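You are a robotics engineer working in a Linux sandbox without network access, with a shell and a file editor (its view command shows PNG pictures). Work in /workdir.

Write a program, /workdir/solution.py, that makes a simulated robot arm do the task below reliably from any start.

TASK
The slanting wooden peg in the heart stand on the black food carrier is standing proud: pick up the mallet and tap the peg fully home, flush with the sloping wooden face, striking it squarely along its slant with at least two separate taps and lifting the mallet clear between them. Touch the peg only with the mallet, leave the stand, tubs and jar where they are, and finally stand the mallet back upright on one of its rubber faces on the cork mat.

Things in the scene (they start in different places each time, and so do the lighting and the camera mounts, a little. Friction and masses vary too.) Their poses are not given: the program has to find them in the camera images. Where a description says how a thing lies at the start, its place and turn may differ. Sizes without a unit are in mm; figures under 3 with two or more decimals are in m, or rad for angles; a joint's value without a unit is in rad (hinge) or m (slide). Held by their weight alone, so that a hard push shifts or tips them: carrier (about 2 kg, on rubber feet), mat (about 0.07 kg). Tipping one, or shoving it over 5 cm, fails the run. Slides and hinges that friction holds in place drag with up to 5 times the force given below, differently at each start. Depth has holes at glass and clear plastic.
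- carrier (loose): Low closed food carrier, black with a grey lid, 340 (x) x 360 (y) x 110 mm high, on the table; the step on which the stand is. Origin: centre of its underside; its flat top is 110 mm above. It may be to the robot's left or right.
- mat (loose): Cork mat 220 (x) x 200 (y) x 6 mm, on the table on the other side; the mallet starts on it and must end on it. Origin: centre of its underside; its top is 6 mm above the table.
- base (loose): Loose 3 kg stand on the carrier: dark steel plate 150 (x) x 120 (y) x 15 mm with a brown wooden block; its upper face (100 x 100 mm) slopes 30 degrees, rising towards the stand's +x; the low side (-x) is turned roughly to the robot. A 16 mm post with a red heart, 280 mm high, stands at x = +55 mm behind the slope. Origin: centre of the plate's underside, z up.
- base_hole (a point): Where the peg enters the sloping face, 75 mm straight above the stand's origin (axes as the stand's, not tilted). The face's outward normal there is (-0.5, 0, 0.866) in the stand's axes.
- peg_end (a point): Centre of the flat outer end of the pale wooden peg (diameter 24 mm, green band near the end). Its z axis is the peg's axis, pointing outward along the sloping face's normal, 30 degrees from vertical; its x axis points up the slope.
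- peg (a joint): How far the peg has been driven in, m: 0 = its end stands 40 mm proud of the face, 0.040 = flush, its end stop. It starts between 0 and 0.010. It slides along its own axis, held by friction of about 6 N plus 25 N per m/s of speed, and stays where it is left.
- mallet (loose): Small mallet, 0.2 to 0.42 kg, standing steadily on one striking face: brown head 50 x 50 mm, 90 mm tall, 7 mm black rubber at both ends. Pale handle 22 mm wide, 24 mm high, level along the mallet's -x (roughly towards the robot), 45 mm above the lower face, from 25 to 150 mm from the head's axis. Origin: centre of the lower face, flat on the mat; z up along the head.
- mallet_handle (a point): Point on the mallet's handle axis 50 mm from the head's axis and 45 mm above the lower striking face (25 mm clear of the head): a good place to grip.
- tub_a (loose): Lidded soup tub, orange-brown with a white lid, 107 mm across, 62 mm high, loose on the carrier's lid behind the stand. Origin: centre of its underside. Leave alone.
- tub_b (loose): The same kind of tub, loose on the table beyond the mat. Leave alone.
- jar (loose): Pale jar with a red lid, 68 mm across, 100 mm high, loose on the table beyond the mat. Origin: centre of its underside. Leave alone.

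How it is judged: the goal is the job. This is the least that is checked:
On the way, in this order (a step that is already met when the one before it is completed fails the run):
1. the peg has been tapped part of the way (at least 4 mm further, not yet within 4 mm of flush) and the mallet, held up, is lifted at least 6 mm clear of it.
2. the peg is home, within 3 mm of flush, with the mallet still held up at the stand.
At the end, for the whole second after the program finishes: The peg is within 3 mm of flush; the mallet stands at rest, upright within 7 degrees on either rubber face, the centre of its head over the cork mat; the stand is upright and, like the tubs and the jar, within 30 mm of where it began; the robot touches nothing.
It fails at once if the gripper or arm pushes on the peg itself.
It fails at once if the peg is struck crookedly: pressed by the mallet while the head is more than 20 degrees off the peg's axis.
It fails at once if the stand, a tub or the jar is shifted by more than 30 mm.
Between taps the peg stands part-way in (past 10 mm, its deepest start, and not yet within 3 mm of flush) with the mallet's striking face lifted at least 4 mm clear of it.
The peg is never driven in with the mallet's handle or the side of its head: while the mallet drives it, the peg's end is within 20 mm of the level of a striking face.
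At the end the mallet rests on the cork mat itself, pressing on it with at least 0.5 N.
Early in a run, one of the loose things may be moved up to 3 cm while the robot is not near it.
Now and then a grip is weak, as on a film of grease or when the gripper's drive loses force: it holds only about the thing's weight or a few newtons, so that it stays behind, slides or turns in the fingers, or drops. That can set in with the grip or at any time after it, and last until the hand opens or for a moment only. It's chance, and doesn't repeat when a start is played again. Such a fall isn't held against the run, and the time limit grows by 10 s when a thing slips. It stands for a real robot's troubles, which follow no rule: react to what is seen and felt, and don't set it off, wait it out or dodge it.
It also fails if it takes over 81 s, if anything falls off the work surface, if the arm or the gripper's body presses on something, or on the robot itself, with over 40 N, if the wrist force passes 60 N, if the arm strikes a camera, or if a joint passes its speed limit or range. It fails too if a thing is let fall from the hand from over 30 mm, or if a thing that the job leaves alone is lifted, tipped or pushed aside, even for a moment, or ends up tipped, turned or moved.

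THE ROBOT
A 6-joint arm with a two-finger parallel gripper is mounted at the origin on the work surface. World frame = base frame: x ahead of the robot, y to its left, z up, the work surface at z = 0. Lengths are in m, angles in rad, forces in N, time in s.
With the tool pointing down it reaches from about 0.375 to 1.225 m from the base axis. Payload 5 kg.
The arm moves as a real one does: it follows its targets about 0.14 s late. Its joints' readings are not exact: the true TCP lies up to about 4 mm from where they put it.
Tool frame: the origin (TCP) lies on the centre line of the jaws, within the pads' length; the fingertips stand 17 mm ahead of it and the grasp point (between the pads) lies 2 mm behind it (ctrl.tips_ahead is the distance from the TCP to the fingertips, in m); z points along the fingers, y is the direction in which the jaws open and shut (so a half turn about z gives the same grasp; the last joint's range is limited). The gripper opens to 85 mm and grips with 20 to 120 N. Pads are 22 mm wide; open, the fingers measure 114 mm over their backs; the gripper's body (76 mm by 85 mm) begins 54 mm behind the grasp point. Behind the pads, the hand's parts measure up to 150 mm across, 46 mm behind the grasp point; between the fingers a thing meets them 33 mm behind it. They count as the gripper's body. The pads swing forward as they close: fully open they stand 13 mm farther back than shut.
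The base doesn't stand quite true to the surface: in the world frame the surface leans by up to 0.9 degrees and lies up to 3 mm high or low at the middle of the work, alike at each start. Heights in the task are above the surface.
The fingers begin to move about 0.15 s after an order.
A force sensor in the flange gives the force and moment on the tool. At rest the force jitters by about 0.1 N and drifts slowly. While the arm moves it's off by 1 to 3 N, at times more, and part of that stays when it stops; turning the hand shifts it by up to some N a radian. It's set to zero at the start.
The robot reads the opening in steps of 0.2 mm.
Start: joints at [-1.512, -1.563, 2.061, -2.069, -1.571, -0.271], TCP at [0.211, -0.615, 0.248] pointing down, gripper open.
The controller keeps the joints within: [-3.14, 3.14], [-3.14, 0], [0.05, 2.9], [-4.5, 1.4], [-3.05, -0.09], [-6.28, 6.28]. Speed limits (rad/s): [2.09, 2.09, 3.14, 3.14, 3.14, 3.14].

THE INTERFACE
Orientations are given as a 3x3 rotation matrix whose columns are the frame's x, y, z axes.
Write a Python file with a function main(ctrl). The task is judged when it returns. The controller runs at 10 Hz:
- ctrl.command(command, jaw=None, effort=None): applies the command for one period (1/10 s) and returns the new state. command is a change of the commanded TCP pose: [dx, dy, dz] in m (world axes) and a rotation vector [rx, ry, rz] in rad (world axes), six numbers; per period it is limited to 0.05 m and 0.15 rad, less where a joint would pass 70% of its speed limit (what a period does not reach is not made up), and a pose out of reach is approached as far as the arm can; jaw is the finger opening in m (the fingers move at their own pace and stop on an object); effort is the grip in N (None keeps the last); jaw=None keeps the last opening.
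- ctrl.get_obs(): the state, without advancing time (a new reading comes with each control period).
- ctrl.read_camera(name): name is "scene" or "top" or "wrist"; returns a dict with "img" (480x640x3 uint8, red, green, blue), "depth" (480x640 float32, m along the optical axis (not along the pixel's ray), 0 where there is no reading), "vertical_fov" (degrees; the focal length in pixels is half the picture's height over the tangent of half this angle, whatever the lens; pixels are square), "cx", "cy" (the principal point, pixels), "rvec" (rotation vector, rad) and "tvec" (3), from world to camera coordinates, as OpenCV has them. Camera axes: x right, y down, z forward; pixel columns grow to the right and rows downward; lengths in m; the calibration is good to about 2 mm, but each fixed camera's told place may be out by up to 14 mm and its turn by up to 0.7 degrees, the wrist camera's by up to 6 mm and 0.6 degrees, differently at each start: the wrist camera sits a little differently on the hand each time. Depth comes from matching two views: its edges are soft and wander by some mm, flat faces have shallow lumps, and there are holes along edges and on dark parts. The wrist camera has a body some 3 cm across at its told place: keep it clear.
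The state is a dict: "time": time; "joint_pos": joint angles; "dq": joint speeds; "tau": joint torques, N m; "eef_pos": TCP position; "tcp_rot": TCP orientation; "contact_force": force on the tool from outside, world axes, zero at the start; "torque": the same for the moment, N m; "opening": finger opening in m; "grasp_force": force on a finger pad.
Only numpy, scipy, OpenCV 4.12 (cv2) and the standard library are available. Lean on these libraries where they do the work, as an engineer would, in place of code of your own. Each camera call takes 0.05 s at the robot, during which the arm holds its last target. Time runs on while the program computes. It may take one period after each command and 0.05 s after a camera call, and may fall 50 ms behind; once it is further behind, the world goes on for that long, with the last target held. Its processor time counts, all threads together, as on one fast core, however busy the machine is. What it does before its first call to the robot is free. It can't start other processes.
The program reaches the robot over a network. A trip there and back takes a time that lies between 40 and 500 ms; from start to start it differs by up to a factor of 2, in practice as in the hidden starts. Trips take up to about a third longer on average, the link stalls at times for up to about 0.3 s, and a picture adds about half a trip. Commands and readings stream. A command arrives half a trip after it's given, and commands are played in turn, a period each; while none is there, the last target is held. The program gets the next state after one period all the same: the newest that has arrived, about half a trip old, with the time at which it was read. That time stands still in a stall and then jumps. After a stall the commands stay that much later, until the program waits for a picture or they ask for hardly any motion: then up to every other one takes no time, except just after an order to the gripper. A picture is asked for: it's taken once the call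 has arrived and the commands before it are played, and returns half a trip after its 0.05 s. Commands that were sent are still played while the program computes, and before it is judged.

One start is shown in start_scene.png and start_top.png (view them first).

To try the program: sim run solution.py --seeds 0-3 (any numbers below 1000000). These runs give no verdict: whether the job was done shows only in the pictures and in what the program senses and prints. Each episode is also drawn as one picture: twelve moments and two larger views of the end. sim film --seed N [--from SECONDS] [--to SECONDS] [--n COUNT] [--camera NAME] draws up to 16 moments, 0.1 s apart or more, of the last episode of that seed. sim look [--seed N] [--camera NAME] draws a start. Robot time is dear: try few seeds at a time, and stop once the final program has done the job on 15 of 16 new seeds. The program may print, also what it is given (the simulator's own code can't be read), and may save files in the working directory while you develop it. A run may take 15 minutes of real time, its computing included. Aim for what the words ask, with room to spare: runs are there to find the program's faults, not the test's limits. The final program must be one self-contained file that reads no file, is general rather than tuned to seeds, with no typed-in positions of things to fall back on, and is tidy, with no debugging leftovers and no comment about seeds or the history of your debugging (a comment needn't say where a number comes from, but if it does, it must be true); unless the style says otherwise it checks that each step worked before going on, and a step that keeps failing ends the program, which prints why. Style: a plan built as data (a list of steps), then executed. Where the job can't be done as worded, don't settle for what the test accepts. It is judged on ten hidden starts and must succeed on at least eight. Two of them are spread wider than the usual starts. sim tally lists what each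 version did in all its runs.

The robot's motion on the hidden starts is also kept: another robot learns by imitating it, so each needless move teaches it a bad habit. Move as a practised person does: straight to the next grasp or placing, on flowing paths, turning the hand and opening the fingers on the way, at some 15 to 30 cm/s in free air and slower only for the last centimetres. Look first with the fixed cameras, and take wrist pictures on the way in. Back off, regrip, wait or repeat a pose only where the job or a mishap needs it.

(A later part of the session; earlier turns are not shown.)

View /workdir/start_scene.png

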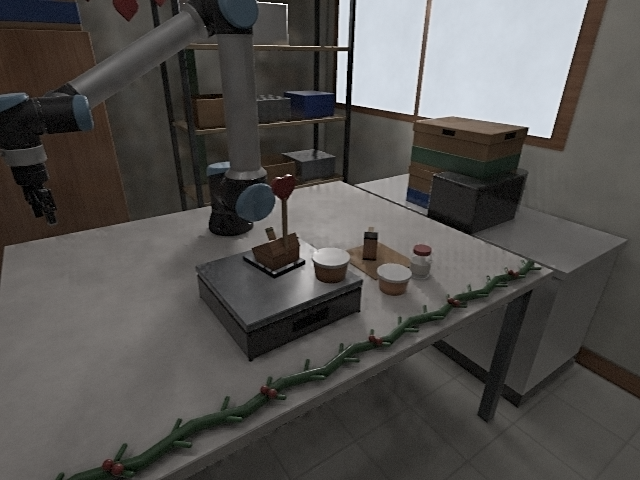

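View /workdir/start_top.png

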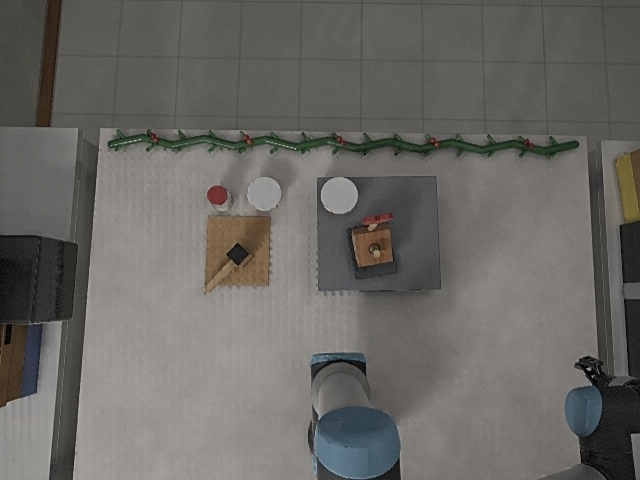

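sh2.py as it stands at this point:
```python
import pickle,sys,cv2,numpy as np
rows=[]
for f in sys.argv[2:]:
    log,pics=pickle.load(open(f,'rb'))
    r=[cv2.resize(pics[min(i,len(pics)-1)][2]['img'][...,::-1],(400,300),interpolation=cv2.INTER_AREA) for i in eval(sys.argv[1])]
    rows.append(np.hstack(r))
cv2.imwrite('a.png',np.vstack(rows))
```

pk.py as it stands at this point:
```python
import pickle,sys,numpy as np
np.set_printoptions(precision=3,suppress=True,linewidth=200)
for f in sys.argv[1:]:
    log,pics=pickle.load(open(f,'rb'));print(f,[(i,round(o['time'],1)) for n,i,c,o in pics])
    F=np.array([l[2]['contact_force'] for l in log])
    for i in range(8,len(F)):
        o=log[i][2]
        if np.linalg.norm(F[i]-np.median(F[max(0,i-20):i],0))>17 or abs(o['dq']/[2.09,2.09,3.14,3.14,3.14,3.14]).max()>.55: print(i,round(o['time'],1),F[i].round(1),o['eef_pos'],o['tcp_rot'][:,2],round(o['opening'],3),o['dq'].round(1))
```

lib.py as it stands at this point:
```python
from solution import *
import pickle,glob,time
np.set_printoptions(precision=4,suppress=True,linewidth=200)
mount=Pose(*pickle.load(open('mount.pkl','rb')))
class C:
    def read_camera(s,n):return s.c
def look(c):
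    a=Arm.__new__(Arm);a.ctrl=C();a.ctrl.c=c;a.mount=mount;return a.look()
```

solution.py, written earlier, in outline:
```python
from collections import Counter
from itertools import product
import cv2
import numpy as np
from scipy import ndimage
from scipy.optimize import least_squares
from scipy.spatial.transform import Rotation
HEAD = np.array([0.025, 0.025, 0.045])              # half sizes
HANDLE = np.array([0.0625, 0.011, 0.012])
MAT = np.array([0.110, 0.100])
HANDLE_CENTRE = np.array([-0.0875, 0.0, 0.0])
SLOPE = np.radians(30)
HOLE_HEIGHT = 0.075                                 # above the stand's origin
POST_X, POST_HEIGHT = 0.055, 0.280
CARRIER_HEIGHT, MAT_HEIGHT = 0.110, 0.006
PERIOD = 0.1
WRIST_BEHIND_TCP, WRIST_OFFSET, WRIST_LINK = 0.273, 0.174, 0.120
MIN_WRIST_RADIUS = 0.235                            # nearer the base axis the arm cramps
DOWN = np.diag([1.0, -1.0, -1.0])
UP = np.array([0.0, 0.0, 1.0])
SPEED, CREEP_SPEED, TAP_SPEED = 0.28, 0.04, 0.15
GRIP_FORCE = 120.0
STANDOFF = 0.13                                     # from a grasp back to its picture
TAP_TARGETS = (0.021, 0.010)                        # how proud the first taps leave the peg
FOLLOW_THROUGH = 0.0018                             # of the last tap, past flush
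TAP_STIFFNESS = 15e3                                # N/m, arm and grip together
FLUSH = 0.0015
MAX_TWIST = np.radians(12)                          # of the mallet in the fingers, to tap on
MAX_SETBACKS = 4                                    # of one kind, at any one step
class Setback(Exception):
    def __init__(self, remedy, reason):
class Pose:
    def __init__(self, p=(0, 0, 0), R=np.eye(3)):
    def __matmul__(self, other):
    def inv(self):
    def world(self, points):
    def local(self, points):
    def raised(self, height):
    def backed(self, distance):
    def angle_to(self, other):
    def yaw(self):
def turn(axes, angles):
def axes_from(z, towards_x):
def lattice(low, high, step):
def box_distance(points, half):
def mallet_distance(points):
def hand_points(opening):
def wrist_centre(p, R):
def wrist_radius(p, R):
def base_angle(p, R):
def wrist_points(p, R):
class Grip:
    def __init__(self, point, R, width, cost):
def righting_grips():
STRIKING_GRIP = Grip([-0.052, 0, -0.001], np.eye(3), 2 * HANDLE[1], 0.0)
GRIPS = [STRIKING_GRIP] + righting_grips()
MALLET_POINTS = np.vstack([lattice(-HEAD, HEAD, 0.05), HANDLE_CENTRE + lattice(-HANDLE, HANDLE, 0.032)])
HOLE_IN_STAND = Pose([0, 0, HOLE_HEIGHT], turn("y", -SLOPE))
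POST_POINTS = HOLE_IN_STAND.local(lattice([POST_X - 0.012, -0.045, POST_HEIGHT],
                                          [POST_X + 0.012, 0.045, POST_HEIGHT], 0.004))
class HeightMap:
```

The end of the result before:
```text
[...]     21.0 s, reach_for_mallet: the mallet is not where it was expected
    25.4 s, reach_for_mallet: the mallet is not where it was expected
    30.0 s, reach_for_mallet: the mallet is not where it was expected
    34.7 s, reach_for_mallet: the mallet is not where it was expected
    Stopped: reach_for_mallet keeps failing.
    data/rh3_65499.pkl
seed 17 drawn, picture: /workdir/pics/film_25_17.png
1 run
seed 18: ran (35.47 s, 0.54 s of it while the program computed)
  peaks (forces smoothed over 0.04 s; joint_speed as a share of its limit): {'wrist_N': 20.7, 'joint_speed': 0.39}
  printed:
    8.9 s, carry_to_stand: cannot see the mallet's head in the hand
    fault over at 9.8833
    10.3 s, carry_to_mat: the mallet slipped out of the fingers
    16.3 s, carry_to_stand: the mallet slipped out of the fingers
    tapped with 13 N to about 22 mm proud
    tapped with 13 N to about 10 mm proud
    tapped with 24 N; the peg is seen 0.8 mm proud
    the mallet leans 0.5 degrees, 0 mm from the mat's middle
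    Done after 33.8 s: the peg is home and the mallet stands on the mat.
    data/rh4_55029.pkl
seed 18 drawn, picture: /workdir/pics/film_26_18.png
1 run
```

```bash
cd /workdir; python3 sh2.py "[3,4,5,6,7]" data/rh[24]*; cp a.png b.png;  python3 sh2.py "[8,9,10,11,12]" data/rh[234]*; python3 -c "
import cv2,numpy as np;cv2.imwrite('a.png',np.vstack([cv2.imread('b.png'),cv2.imread('a.png')]))"; python3 pk.py data/rh*; sim film --seed 15 --from 4.5 --to 12.8 --n 12 --camera wrist; python3 - <<'E'
import pickle,glob
for f in sorted(glob.glob('data/rh[24]*')):
    log,pics=pickle.load(open(f,'rb'));last=None;print(f)
    for c,j,o in log:
        k=(round(o['opening']*1e3,0),round(o['grasp_force']/10),j)
        if k!=last:print('(%.1f %.1f %.0fN %s z%.3f)'%(o['time'],o['opening']*1e3,o['grasp_force'],j,o['eef_pos'][2]),end=' ')
        last=k
    print()
E
```

View /workdir/a.png

View /workdir/pics/film_23_15.png

```text
data/rh2_61876.pkl [(0, 0.2), (0, 0.4), (37, 4.6), (80, 9.2), (88, 10.2), (97, 11.4), (108, 12.7), (117, 13.8), (125, 14.9), (157, 18.4), (179, 20.8), (218, 25.1), (232, 26.8), (277, 31.6), (286, 32.7), (295, 33.9), (310, 35.6), (337, 38.6), (359, 41.0)]
301 34.6 [-6.4  7.9 18.6] [ 0.437 -0.352  0.2  ] [ 0.473 -0.175 -0.863] 0.02 [ 0.   0.  -0.  -0.1  0.   0. ]
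data/rh3_65499.pkl [(0, 0.2), (0, 0.5), (20, 3.0), (58, 7.1), (68, 8.4), (77, 9.6), (86, 10.8), (102, 12.8), (122, 15.1), (158, 19.0), (177, 21.3), (195, 23.7), (212, 25.7), (230, 28.3), (247, 30.4), (265, 33.0), (282, 35.0)]
92 11.6 [-14.6   3.7  15.7] [0.52  0.191 0.2  ] [ 0.455 -0.224 -0.862] 0.02 [-0.   0.1 -0.  -0.1 -0.  -0. ]
93 11.7 [-14.8   1.7  18.8] [0.521 0.191 0.2  ] [ 0.457 -0.224 -0.861] 0.02 [-0.  0. -0. -0.  0. -0.]
data/rh4_55029.pkl [(0, 0.2), (0, 0.4), (40, 4.9), (80, 9.2), (104, 11.8), (122, 13.9), (160, 18.1), (174, 19.7), (214, 24.0), (223, 25.1), (232, 26.3), (241, 27.4), (256, 29.1), (278, 31.6), (300, 34.0)]
247 28.1 [-9.2 -1.  15.8] [ 0.455 -0.192  0.201] [ 0.5   -0.105 -0.86 ] 0.02 [ 0.   0.  -0.  -0.1 -0.   0. ]
picture: /workdir/pics/part_2_15.png
data/rh2_61876.pkl
(0.7 85.5 0N 0.055 z0.248) (0.9 83.0 0N 0.055 z0.248) (1.0 69.8 0N 0.055 z0.248) (1.1 55.8 0N 0.055 z0.247) (1.2 55.0 0N 0.055 z0.245) (5.8 55.0 0N 0.0 z0.057) (6.0 52.6 0N 0.0 z0.052) (6.1 38.0 0N 0.0 z0.052) (6.2 22.9 0N 0.0 z0.052) (6.3 20.1 117N 0.0 z0.052) (6.4 20.1 117N None z0.052) (10.4 19.9 117N 0.028 z0.248) (10.6 22.3 1N 0.028 z0.239) (10.7 28.0 0N 0.028 z0.230) (10.8 28.0 0N 0.0 z0.223) (10.9 28.0 0N None z0.221) (11.0 25.6 0N None z0.222) (11.1 19.9 117N None z0.227) (14.6 21.3 38N None z0.227) (14.7 21.7 15N None z0.228) (15.0 19.7 119N None z0.242) (19.4 19.7 119N 0.055 z0.060) (19.6 22.1 3N 0.055 z0.056) (19.7 36.7 0N 0.055 z0.056) (19.8 51.6 0N None z0.056) (19.9 55.0 0N None z0.056) (21.0 55.0 0N 0.055 z0.185) (22.1 55.0 0N 0.0 z0.057) (22.3 52.6 0N 0.0 z0.052) (22.4 38.0 0N 0.0 z0.052) (22.5 22.9 1N 0.0 z0.052) (22.6 19.9 117N 0.0 z0.052) (22.7 19.9 117N None z0.052) (22.8 21.5 27N None z0.052) (22.9 21.9 8N None z0.054) (23.1 21.9 4N None z0.074) (23.2 9.7 0N None z0.091) (23.3 0.0 0N None z0.107) (23.4 0.0 0N 0.085 z0.122) (23.6 2.4 0N 0.085 z0.142) (23.7 17.1 0N 0.085 z0.150) (23.8 32.1 0N 0.085 z0.164) (23.9 46.9 0N 0.085 z0.184) (24.0 61.7 0N 0.085 z0.209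) (24.1 75.7 0N 0.085 z0.236) (24.2 84.9 0N 0.085 z0.263) (25.2 85.1 0N 0.055 z0.440) (25.4 82.6 0N 0.055 z0.438) (25.5 69.4 0N 0.055 z0.431) (25.6 55.8 0N 0.055 z0.419) (25.7 55.0 0N 0.055 z0.400) (28.0 55.0 0N 0.0 z0.057) (28.2 52.6 0N 0.0 z0.052) (28.3 38.0 0N 0.0 z0.052) (28.4 22.9 0N 0.0 z0.052) (28.5 20.1 117N 0.0 z0.052) (28.6 20.1 117N None z0.052) (39.6 19.9 117N 0.055 z0.057) (39.8 22.5 3N 0.055 z0.053) (39.9 36.9 0N 0.055 z0.052) (40.0 52.0 0N None z0.052) (40.1 55.0 0N None z0.053) 
data/rh4_55029.pkl
(0.7 85.5 0N 0.055 z0.248) (0.9 83.0 0N 0.055 z0.248) (1.0 69.8 0N 0.055 z0.248) (1.1 55.8 0N 0.055 z0.247) (1.2 55.0 0N 0.055 z0.246) (6.1 55.0 0N 0.0 z0.057) (6.3 52.6 0N 0.0 z0.052) (6.4 38.0 0N 0.0 z0.052) (6.5 22.9 0N 0.0 z0.052) (6.6 19.9 117N 0.0 z0.052) (6.7 19.9 117N 0.0226 z0.052) (6.9 21.9 9N 0.0226 z0.054) (7.0 22.5 0N 0.0226 z0.061) (10.0 22.5 0N 0.0 z0.270) (10.1 22.5 0N None z0.262) (10.2 20.1 0N None z0.254) (10.3 5.5 0N None z0.246) (10.4 0.0 0N 0.085 z0.237) (10.6 2.4 0N 0.085 z0.228) (10.7 17.1 0N 0.085 z0.233) (10.8 32.1 0N 0.085 z0.245) (10.9 46.9 0N 0.085 z0.263) (11.0 61.7 0N 0.085 z0.285) (11.1 75.7 0N 0.085 z0.309) (11.2 84.9 0N 0.085 z0.334) (12.0 85.1 0N 0.055 z0.440) (12.2 82.6 0N 0.055 z0.439) (12.3 69.4 0N 0.055 z0.434) (12.4 55.8 0N 0.055 z0.425) (12.5 55.0 0N 0.055 z0.412) (15.2 55.0 0N 0.0 z0.057) (15.4 52.6 0N 0.0 z0.053) (15.5 38.0 0N 0.0 z0.052) (15.6 22.9 1N 0.0 z0.052) (15.7 19.9 117N 0.0 z0.052) (15.8 19.9 117N None z0.052) (15.9 21.5 26N None z0.052) (16.0 21.9 8N None z0.055) (16.2 21.7 4N None z0.076) (16.3 7.5 0N None z0.095) (16.4 0.0 0N 0.085 z0.116) (16.6 2.4 0N 0.085 z0.146) (16.7 17.1 0N 0.085 z0.155) (16.8 32.1 0N 0.085 z0.168) (16.9 46.9 0N 0.085 z0.188) (17.0 61.7 0N 0.085 z0.212) (17.1 75.7 0N 0.085 z0.238) (17.2 84.9 0N 0.085 z0.265) (18.2 85.1 0N 0.055 z0.440) (18.4 82.6 0N 0.055 z0.438) (18.5 69.4 0N 0.055 z0.431) (18.6 55.8 0N 0.055 z0.419) (18.7 55.0 0N 0.055 z0.400) (20.9 55.0 0N 0.0 z0.057) (21.1 52.6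 0N 0.0 z0.052) (21.2 38.0 0N 0.0 z0.052) (21.3 22.9 1N 0.0 z0.052) (21.4 19.9 117N 0.0 z0.052) (21.5 19.9 117N None z0.052) (32.6 19.9 118N 0.055 z0.057) (32.8 22.3 0N 0.055 z0.053) (32.9 36.9 0N 0.055 z0.053) (33.0 51.8 0N None z0.053) (33.1 55.0 0N None z0.053)
```

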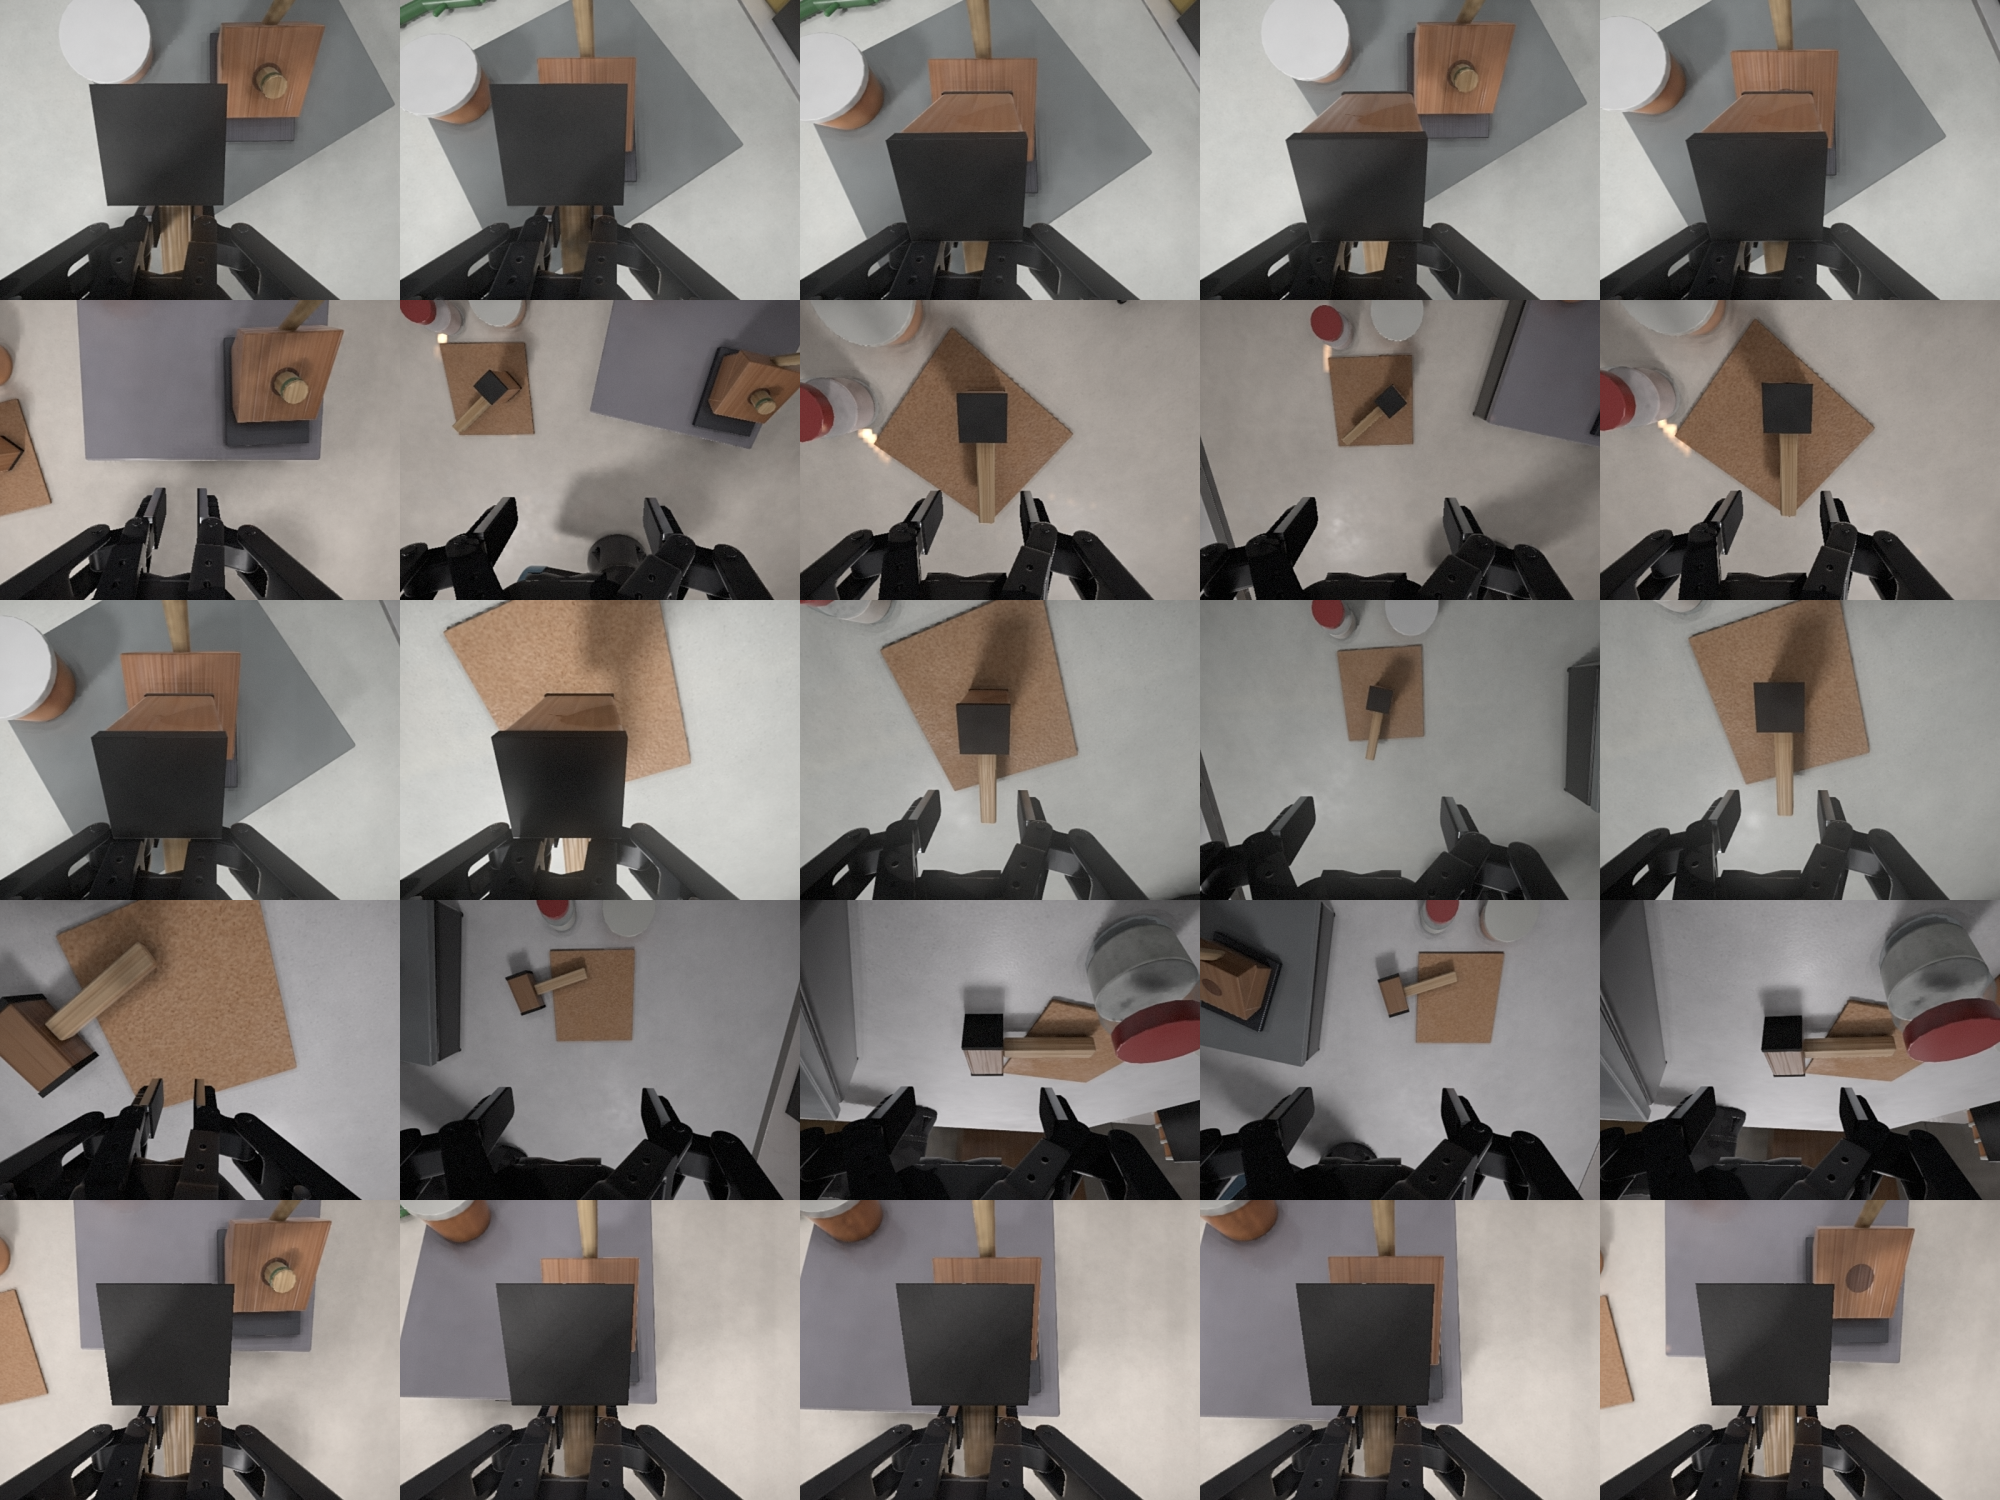

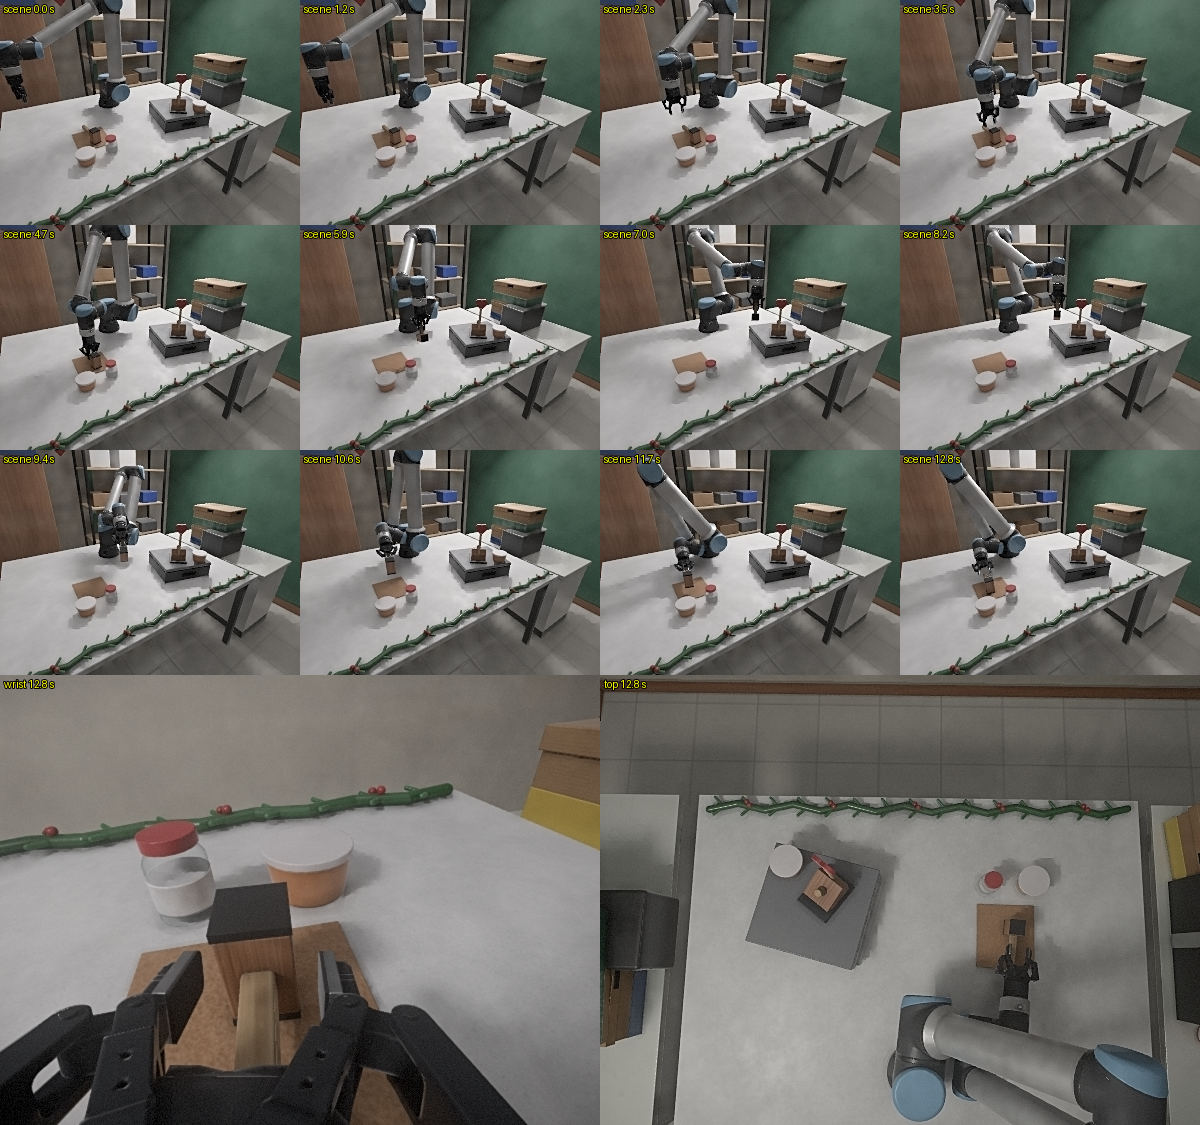

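```bash
cd /workdir; cat > t4.py <<'E'
from lib import *
import solution as S
log,pics=pickle.load(open('data/rh3_65499.pkl','rb'))
mat,m,face,ob=read_layout(View(pics[1][2],1),pics[0][3]['eef_pos'])
face=find_face(look(pics[3][2]),face);face,_=find_peg(look(pics[3][2]),face,None)
m=find_mallet(look(pics[9][2]),face,m);print(m.p,m.R)
v=look(pics[10][2]);print(v.tool.p,v.tool.R)
of=S.fit_mallet
def fm(p,s):
    r=of(p,s);L=r[0].local(p);print(len(p),p.min(0),p.max(0),r[0].p,r[1],(abs(mallet_distance(L))<.002).mean());return r
S.fit_mallet=fm
find_mallet(v,face,m)
im=pics[10][2]['img'][::2,::2,::-1];a=im.copy();a[v.wood&v.scene]=(0,0,255);a[~v.scene]=0;b=im.copy();b[v.scene&(v.points[...,2]>.022)]=(0,255,0);b[v.scene&(abs(mallet_distance(m.local(v.points)))<.008)]=(255,0,0)
cv2.imwrite('a.png',cv2.resize(np.hstack([im,a,b]),None,fx=2,fy=2))
E
python3 t4.py
```

View /workdir/a.png

```text
[ 0.5685 -0.1382  0.0274] [[-0.2911 -0.0102  0.9566]
 [ 0.9566  0.012   0.2912]
 [-0.0145  0.9999  0.0063]]
[ 0.6857 -0.1031  0.1388] [[ 0.7018  0.2865 -0.6523]
 [ 0.2    -0.958  -0.2056]
 [-0.6838  0.0138 -0.7296]]
298 [ 0.5538 -0.273   0.022 ] [ 0.6249 -0.1572  0.0481] [ 0.5699 -0.1369  0.0247] 0.0 0.9765100671140939
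298 [ 0.5538 -0.273   0.022 ] [ 0.6249 -0.1572  0.0481] [ 0.5906 -0.2029  0.0012] 0.3859060402684564 0.3859060402684564
298 [ 0.5538 -0.273   0.022 ] [ 0.6249 -0.1572  0.0481] [ 0.586  -0.188   0.0135] 0.5604026845637584 0.5604026845637584
298 [ 0.5538 -0.273   0.022 ] [ 0.6249 -0.1572  0.0481] [ 0.5953 -0.2444  0.0191] 0.0 0.40268456375838924
298 [ 0.5538 -0.273   0.022 ] [ 0.6249 -0.1572  0.0481] [ 0.6025 -0.2563  0.0161] 0.0 0.436241610738255
298 [ 0.5538 -0.273   0.022 ] [ 0.6249 -0.1572  0.0481] [ 0.5906 -0.2029  0.0012] 0.3859060402684564 0.3859060402684564
298 [ 0.5538 -0.273   0.022 ] [ 0.6249 -0.1572  0.0481] [ 0.586  -0.188   0.0135] 0.5604026845637584 0.5604026845637584
298 [ 0.5538 -0.273   0.022 ] [ 0.6249 -0.1572  0.0481] [ 0.5953 -0.2444  0.0191] 0.0 0.40268456375838924
298 [ 0.5538 -0.273   0.022 ] [ 0.6249 -0.1572  0.0481] [ 0.6025 -0.2563  0.0161] 0.0 0.436241610738255
298 [ 0.5538 -0.273   0.022 ] [ 0.6249 -0.1572  0.0481] [ 0.5823 -0.2191  0.0267] 0.0 0.6040268456375839
298 [ 0.5538 -0.273   0.022 ] [ 0.6249 -0.1572  0.0481] [ 0.5827 -0.2204  0.0271] 0.0 0.6476510067114094
298 [ 0.5538 -0.273   0.022 ] [ 0.6249 -0.1572  0.0481] [ 0.5827 -0.2204  0.0271] 0.0 0.6476510067114094
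298 [ 0.5538 -0.273   0.022 ] [ 0.6249 -0.1572  0.0481] [ 0.5823 -0.2192  0.0268] 0.0 0.6040268456375839
577 [ 0.7149 -0.2445  0.0222] [ 0.7727 -0.1871  0.1045] [ 0.767  -0.1583 -0.0296] 0.0 0.25476603119584057
577 [ 0.7149 -0.2445  0.0222] [ 0.7727 -0.1871  0.1045] [ 0.7417 -0.2178  0.0588] 0.0 0.7105719237435009
577 [ 0.7149 -0.2445  0.0222] [ 0.7727 -0.1871  0.1045] [ 0.7308 -0.2149  0.0761] 0.0 0.27902946273830154
577 [ 0.7149 -0.2445  0.0222] [ 0.7727 -0.1871  0.1045] [ 0.7417 -0.2171  0.0588] 0.0 0.7123050259965338
577 [ 0.7149 -0.2445  0.0222] [ 0.7727 -0.1871  0.1045] [ 0.7317 -0.2026  0.0733] 0.0 0.28422876949740034
577 [ 0.7149 -0.2445  0.0222] [ 0.7727 -0.1871  0.1045] [ 0.7347 -0.215   0.0585] 0.0 0.4662045060658579
577 [ 0.7149 -0.2445  0.0222] [ 0.7727 -0.1871  0.1045] [ 0.7565 -0.2089  0.0782] 0.5927209705372617 0.5927209705372617
577 [ 0.7149 -0.2445  0.0222] [ 0.7727 -0.1871  0.1045] [ 0.7364 -0.2187  0.0719] 0.0 0.3466204506065858
577 [ 0.7149 -0.2445  0.0222] [ 0.7727 -0.1871  0.1045] [ 0.7252 -0.209   0.0411] 0.32582322357019067 0.32582322357019067
577 [ 0.7149 -0.2445  0.0222] [ 0.7727 -0.1871  0.1045] [ 0.7247 -0.2093  0.0419] 0.32062391681109187 0.32062391681109187
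577 [ 0.7149 -0.2445  0.0222] [ 0.7727 -0.1871  0.1045] [ 0.7718 -0.1683  0.0333] 0.0 0.22530329289428075
577 [ 0.7149 -0.2445  0.0222] [ 0.7727 -0.1871  0.1045] [ 0.7716 -0.1687  0.032 ] 0.0 0.21490467937608318
577 [ 0.7149 -0.2445  0.0222] [ 0.7727 -0.1871  0.1045] [ 0.7254 -0.2091  0.0416] 0.3240901213171577 0.3240901213171577
124 [0.1139 0.1012 0.1881] [0.1499 0.1411 0.2332] [0.1178 0.1458 0.2084] 0.0 0.6290322580645161
124 [0.1139 0.1012 0.1881] [0.1499 0.1411 0.2332] [0.1374 0.1039 0.182 ] 0.0 0.5967741935483871
124 [0.1139 0.1012 0.1881] [0.1499 0.1411 0.2332] [0.1489 0.1043 0.2054] 0.0 0.6370967741935484
124 [0.1139 0.1012 0.1881] [0.1499 0.1411 0.2332] [0.1374 0.1039 0.182 ] 0.0 0.5967741935483871
124 [0.1139 0.1012 0.1881] [0.1499 0.1411 0.2332] [0.1502 0.1083 0.1993] 0.0 0.5967741935483871
124 [0.1139 0.1012 0.1881] [0.1499 0.1411 0.2332] [0.1524 0.1081 0.2044] 0.0 0.6209677419354839
124 [0.1139 0.1012 0.1881] [0.1499 0.1411 0.2332] [0.1522 0.1061 0.209 ] 0.0 0.6209677419354839
124 [0.1139 0.1012 0.1881] [0.1499 0.1411 0.2332] [0.1522 0.1074 0.2057] 0.0 0.6129032258064516
124 [0.1139 0.1012 0.1881] [0.1499 0.1411 0.2332] [0.1304 0.0901 0.2021] 0.0 0.6048387096774194
124 [0.1139 0.1012 0.1881] [0.1499 0.1411 0.2332] [0.1484 0.1022 0.208 ] 0.0 0.6290322580645161
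124 [0.1139 0.1012 0.1881] [0.1499 0.1411 0.2332] [0.1416 0.0997 0.2021] 0.0 0.6048387096774194
124 [0.1139 0.1012 0.1881] [0.1499 0.1411 0.2332] [0.1398 0.0959 0.1962] 0.0 0.47580645161290325
124 [0.1139 0.1012 0.1881] [0.1499 0.1411 0.2332] [0.1196 0.1448 0.2151] 0.0 0.7338709677419355
```

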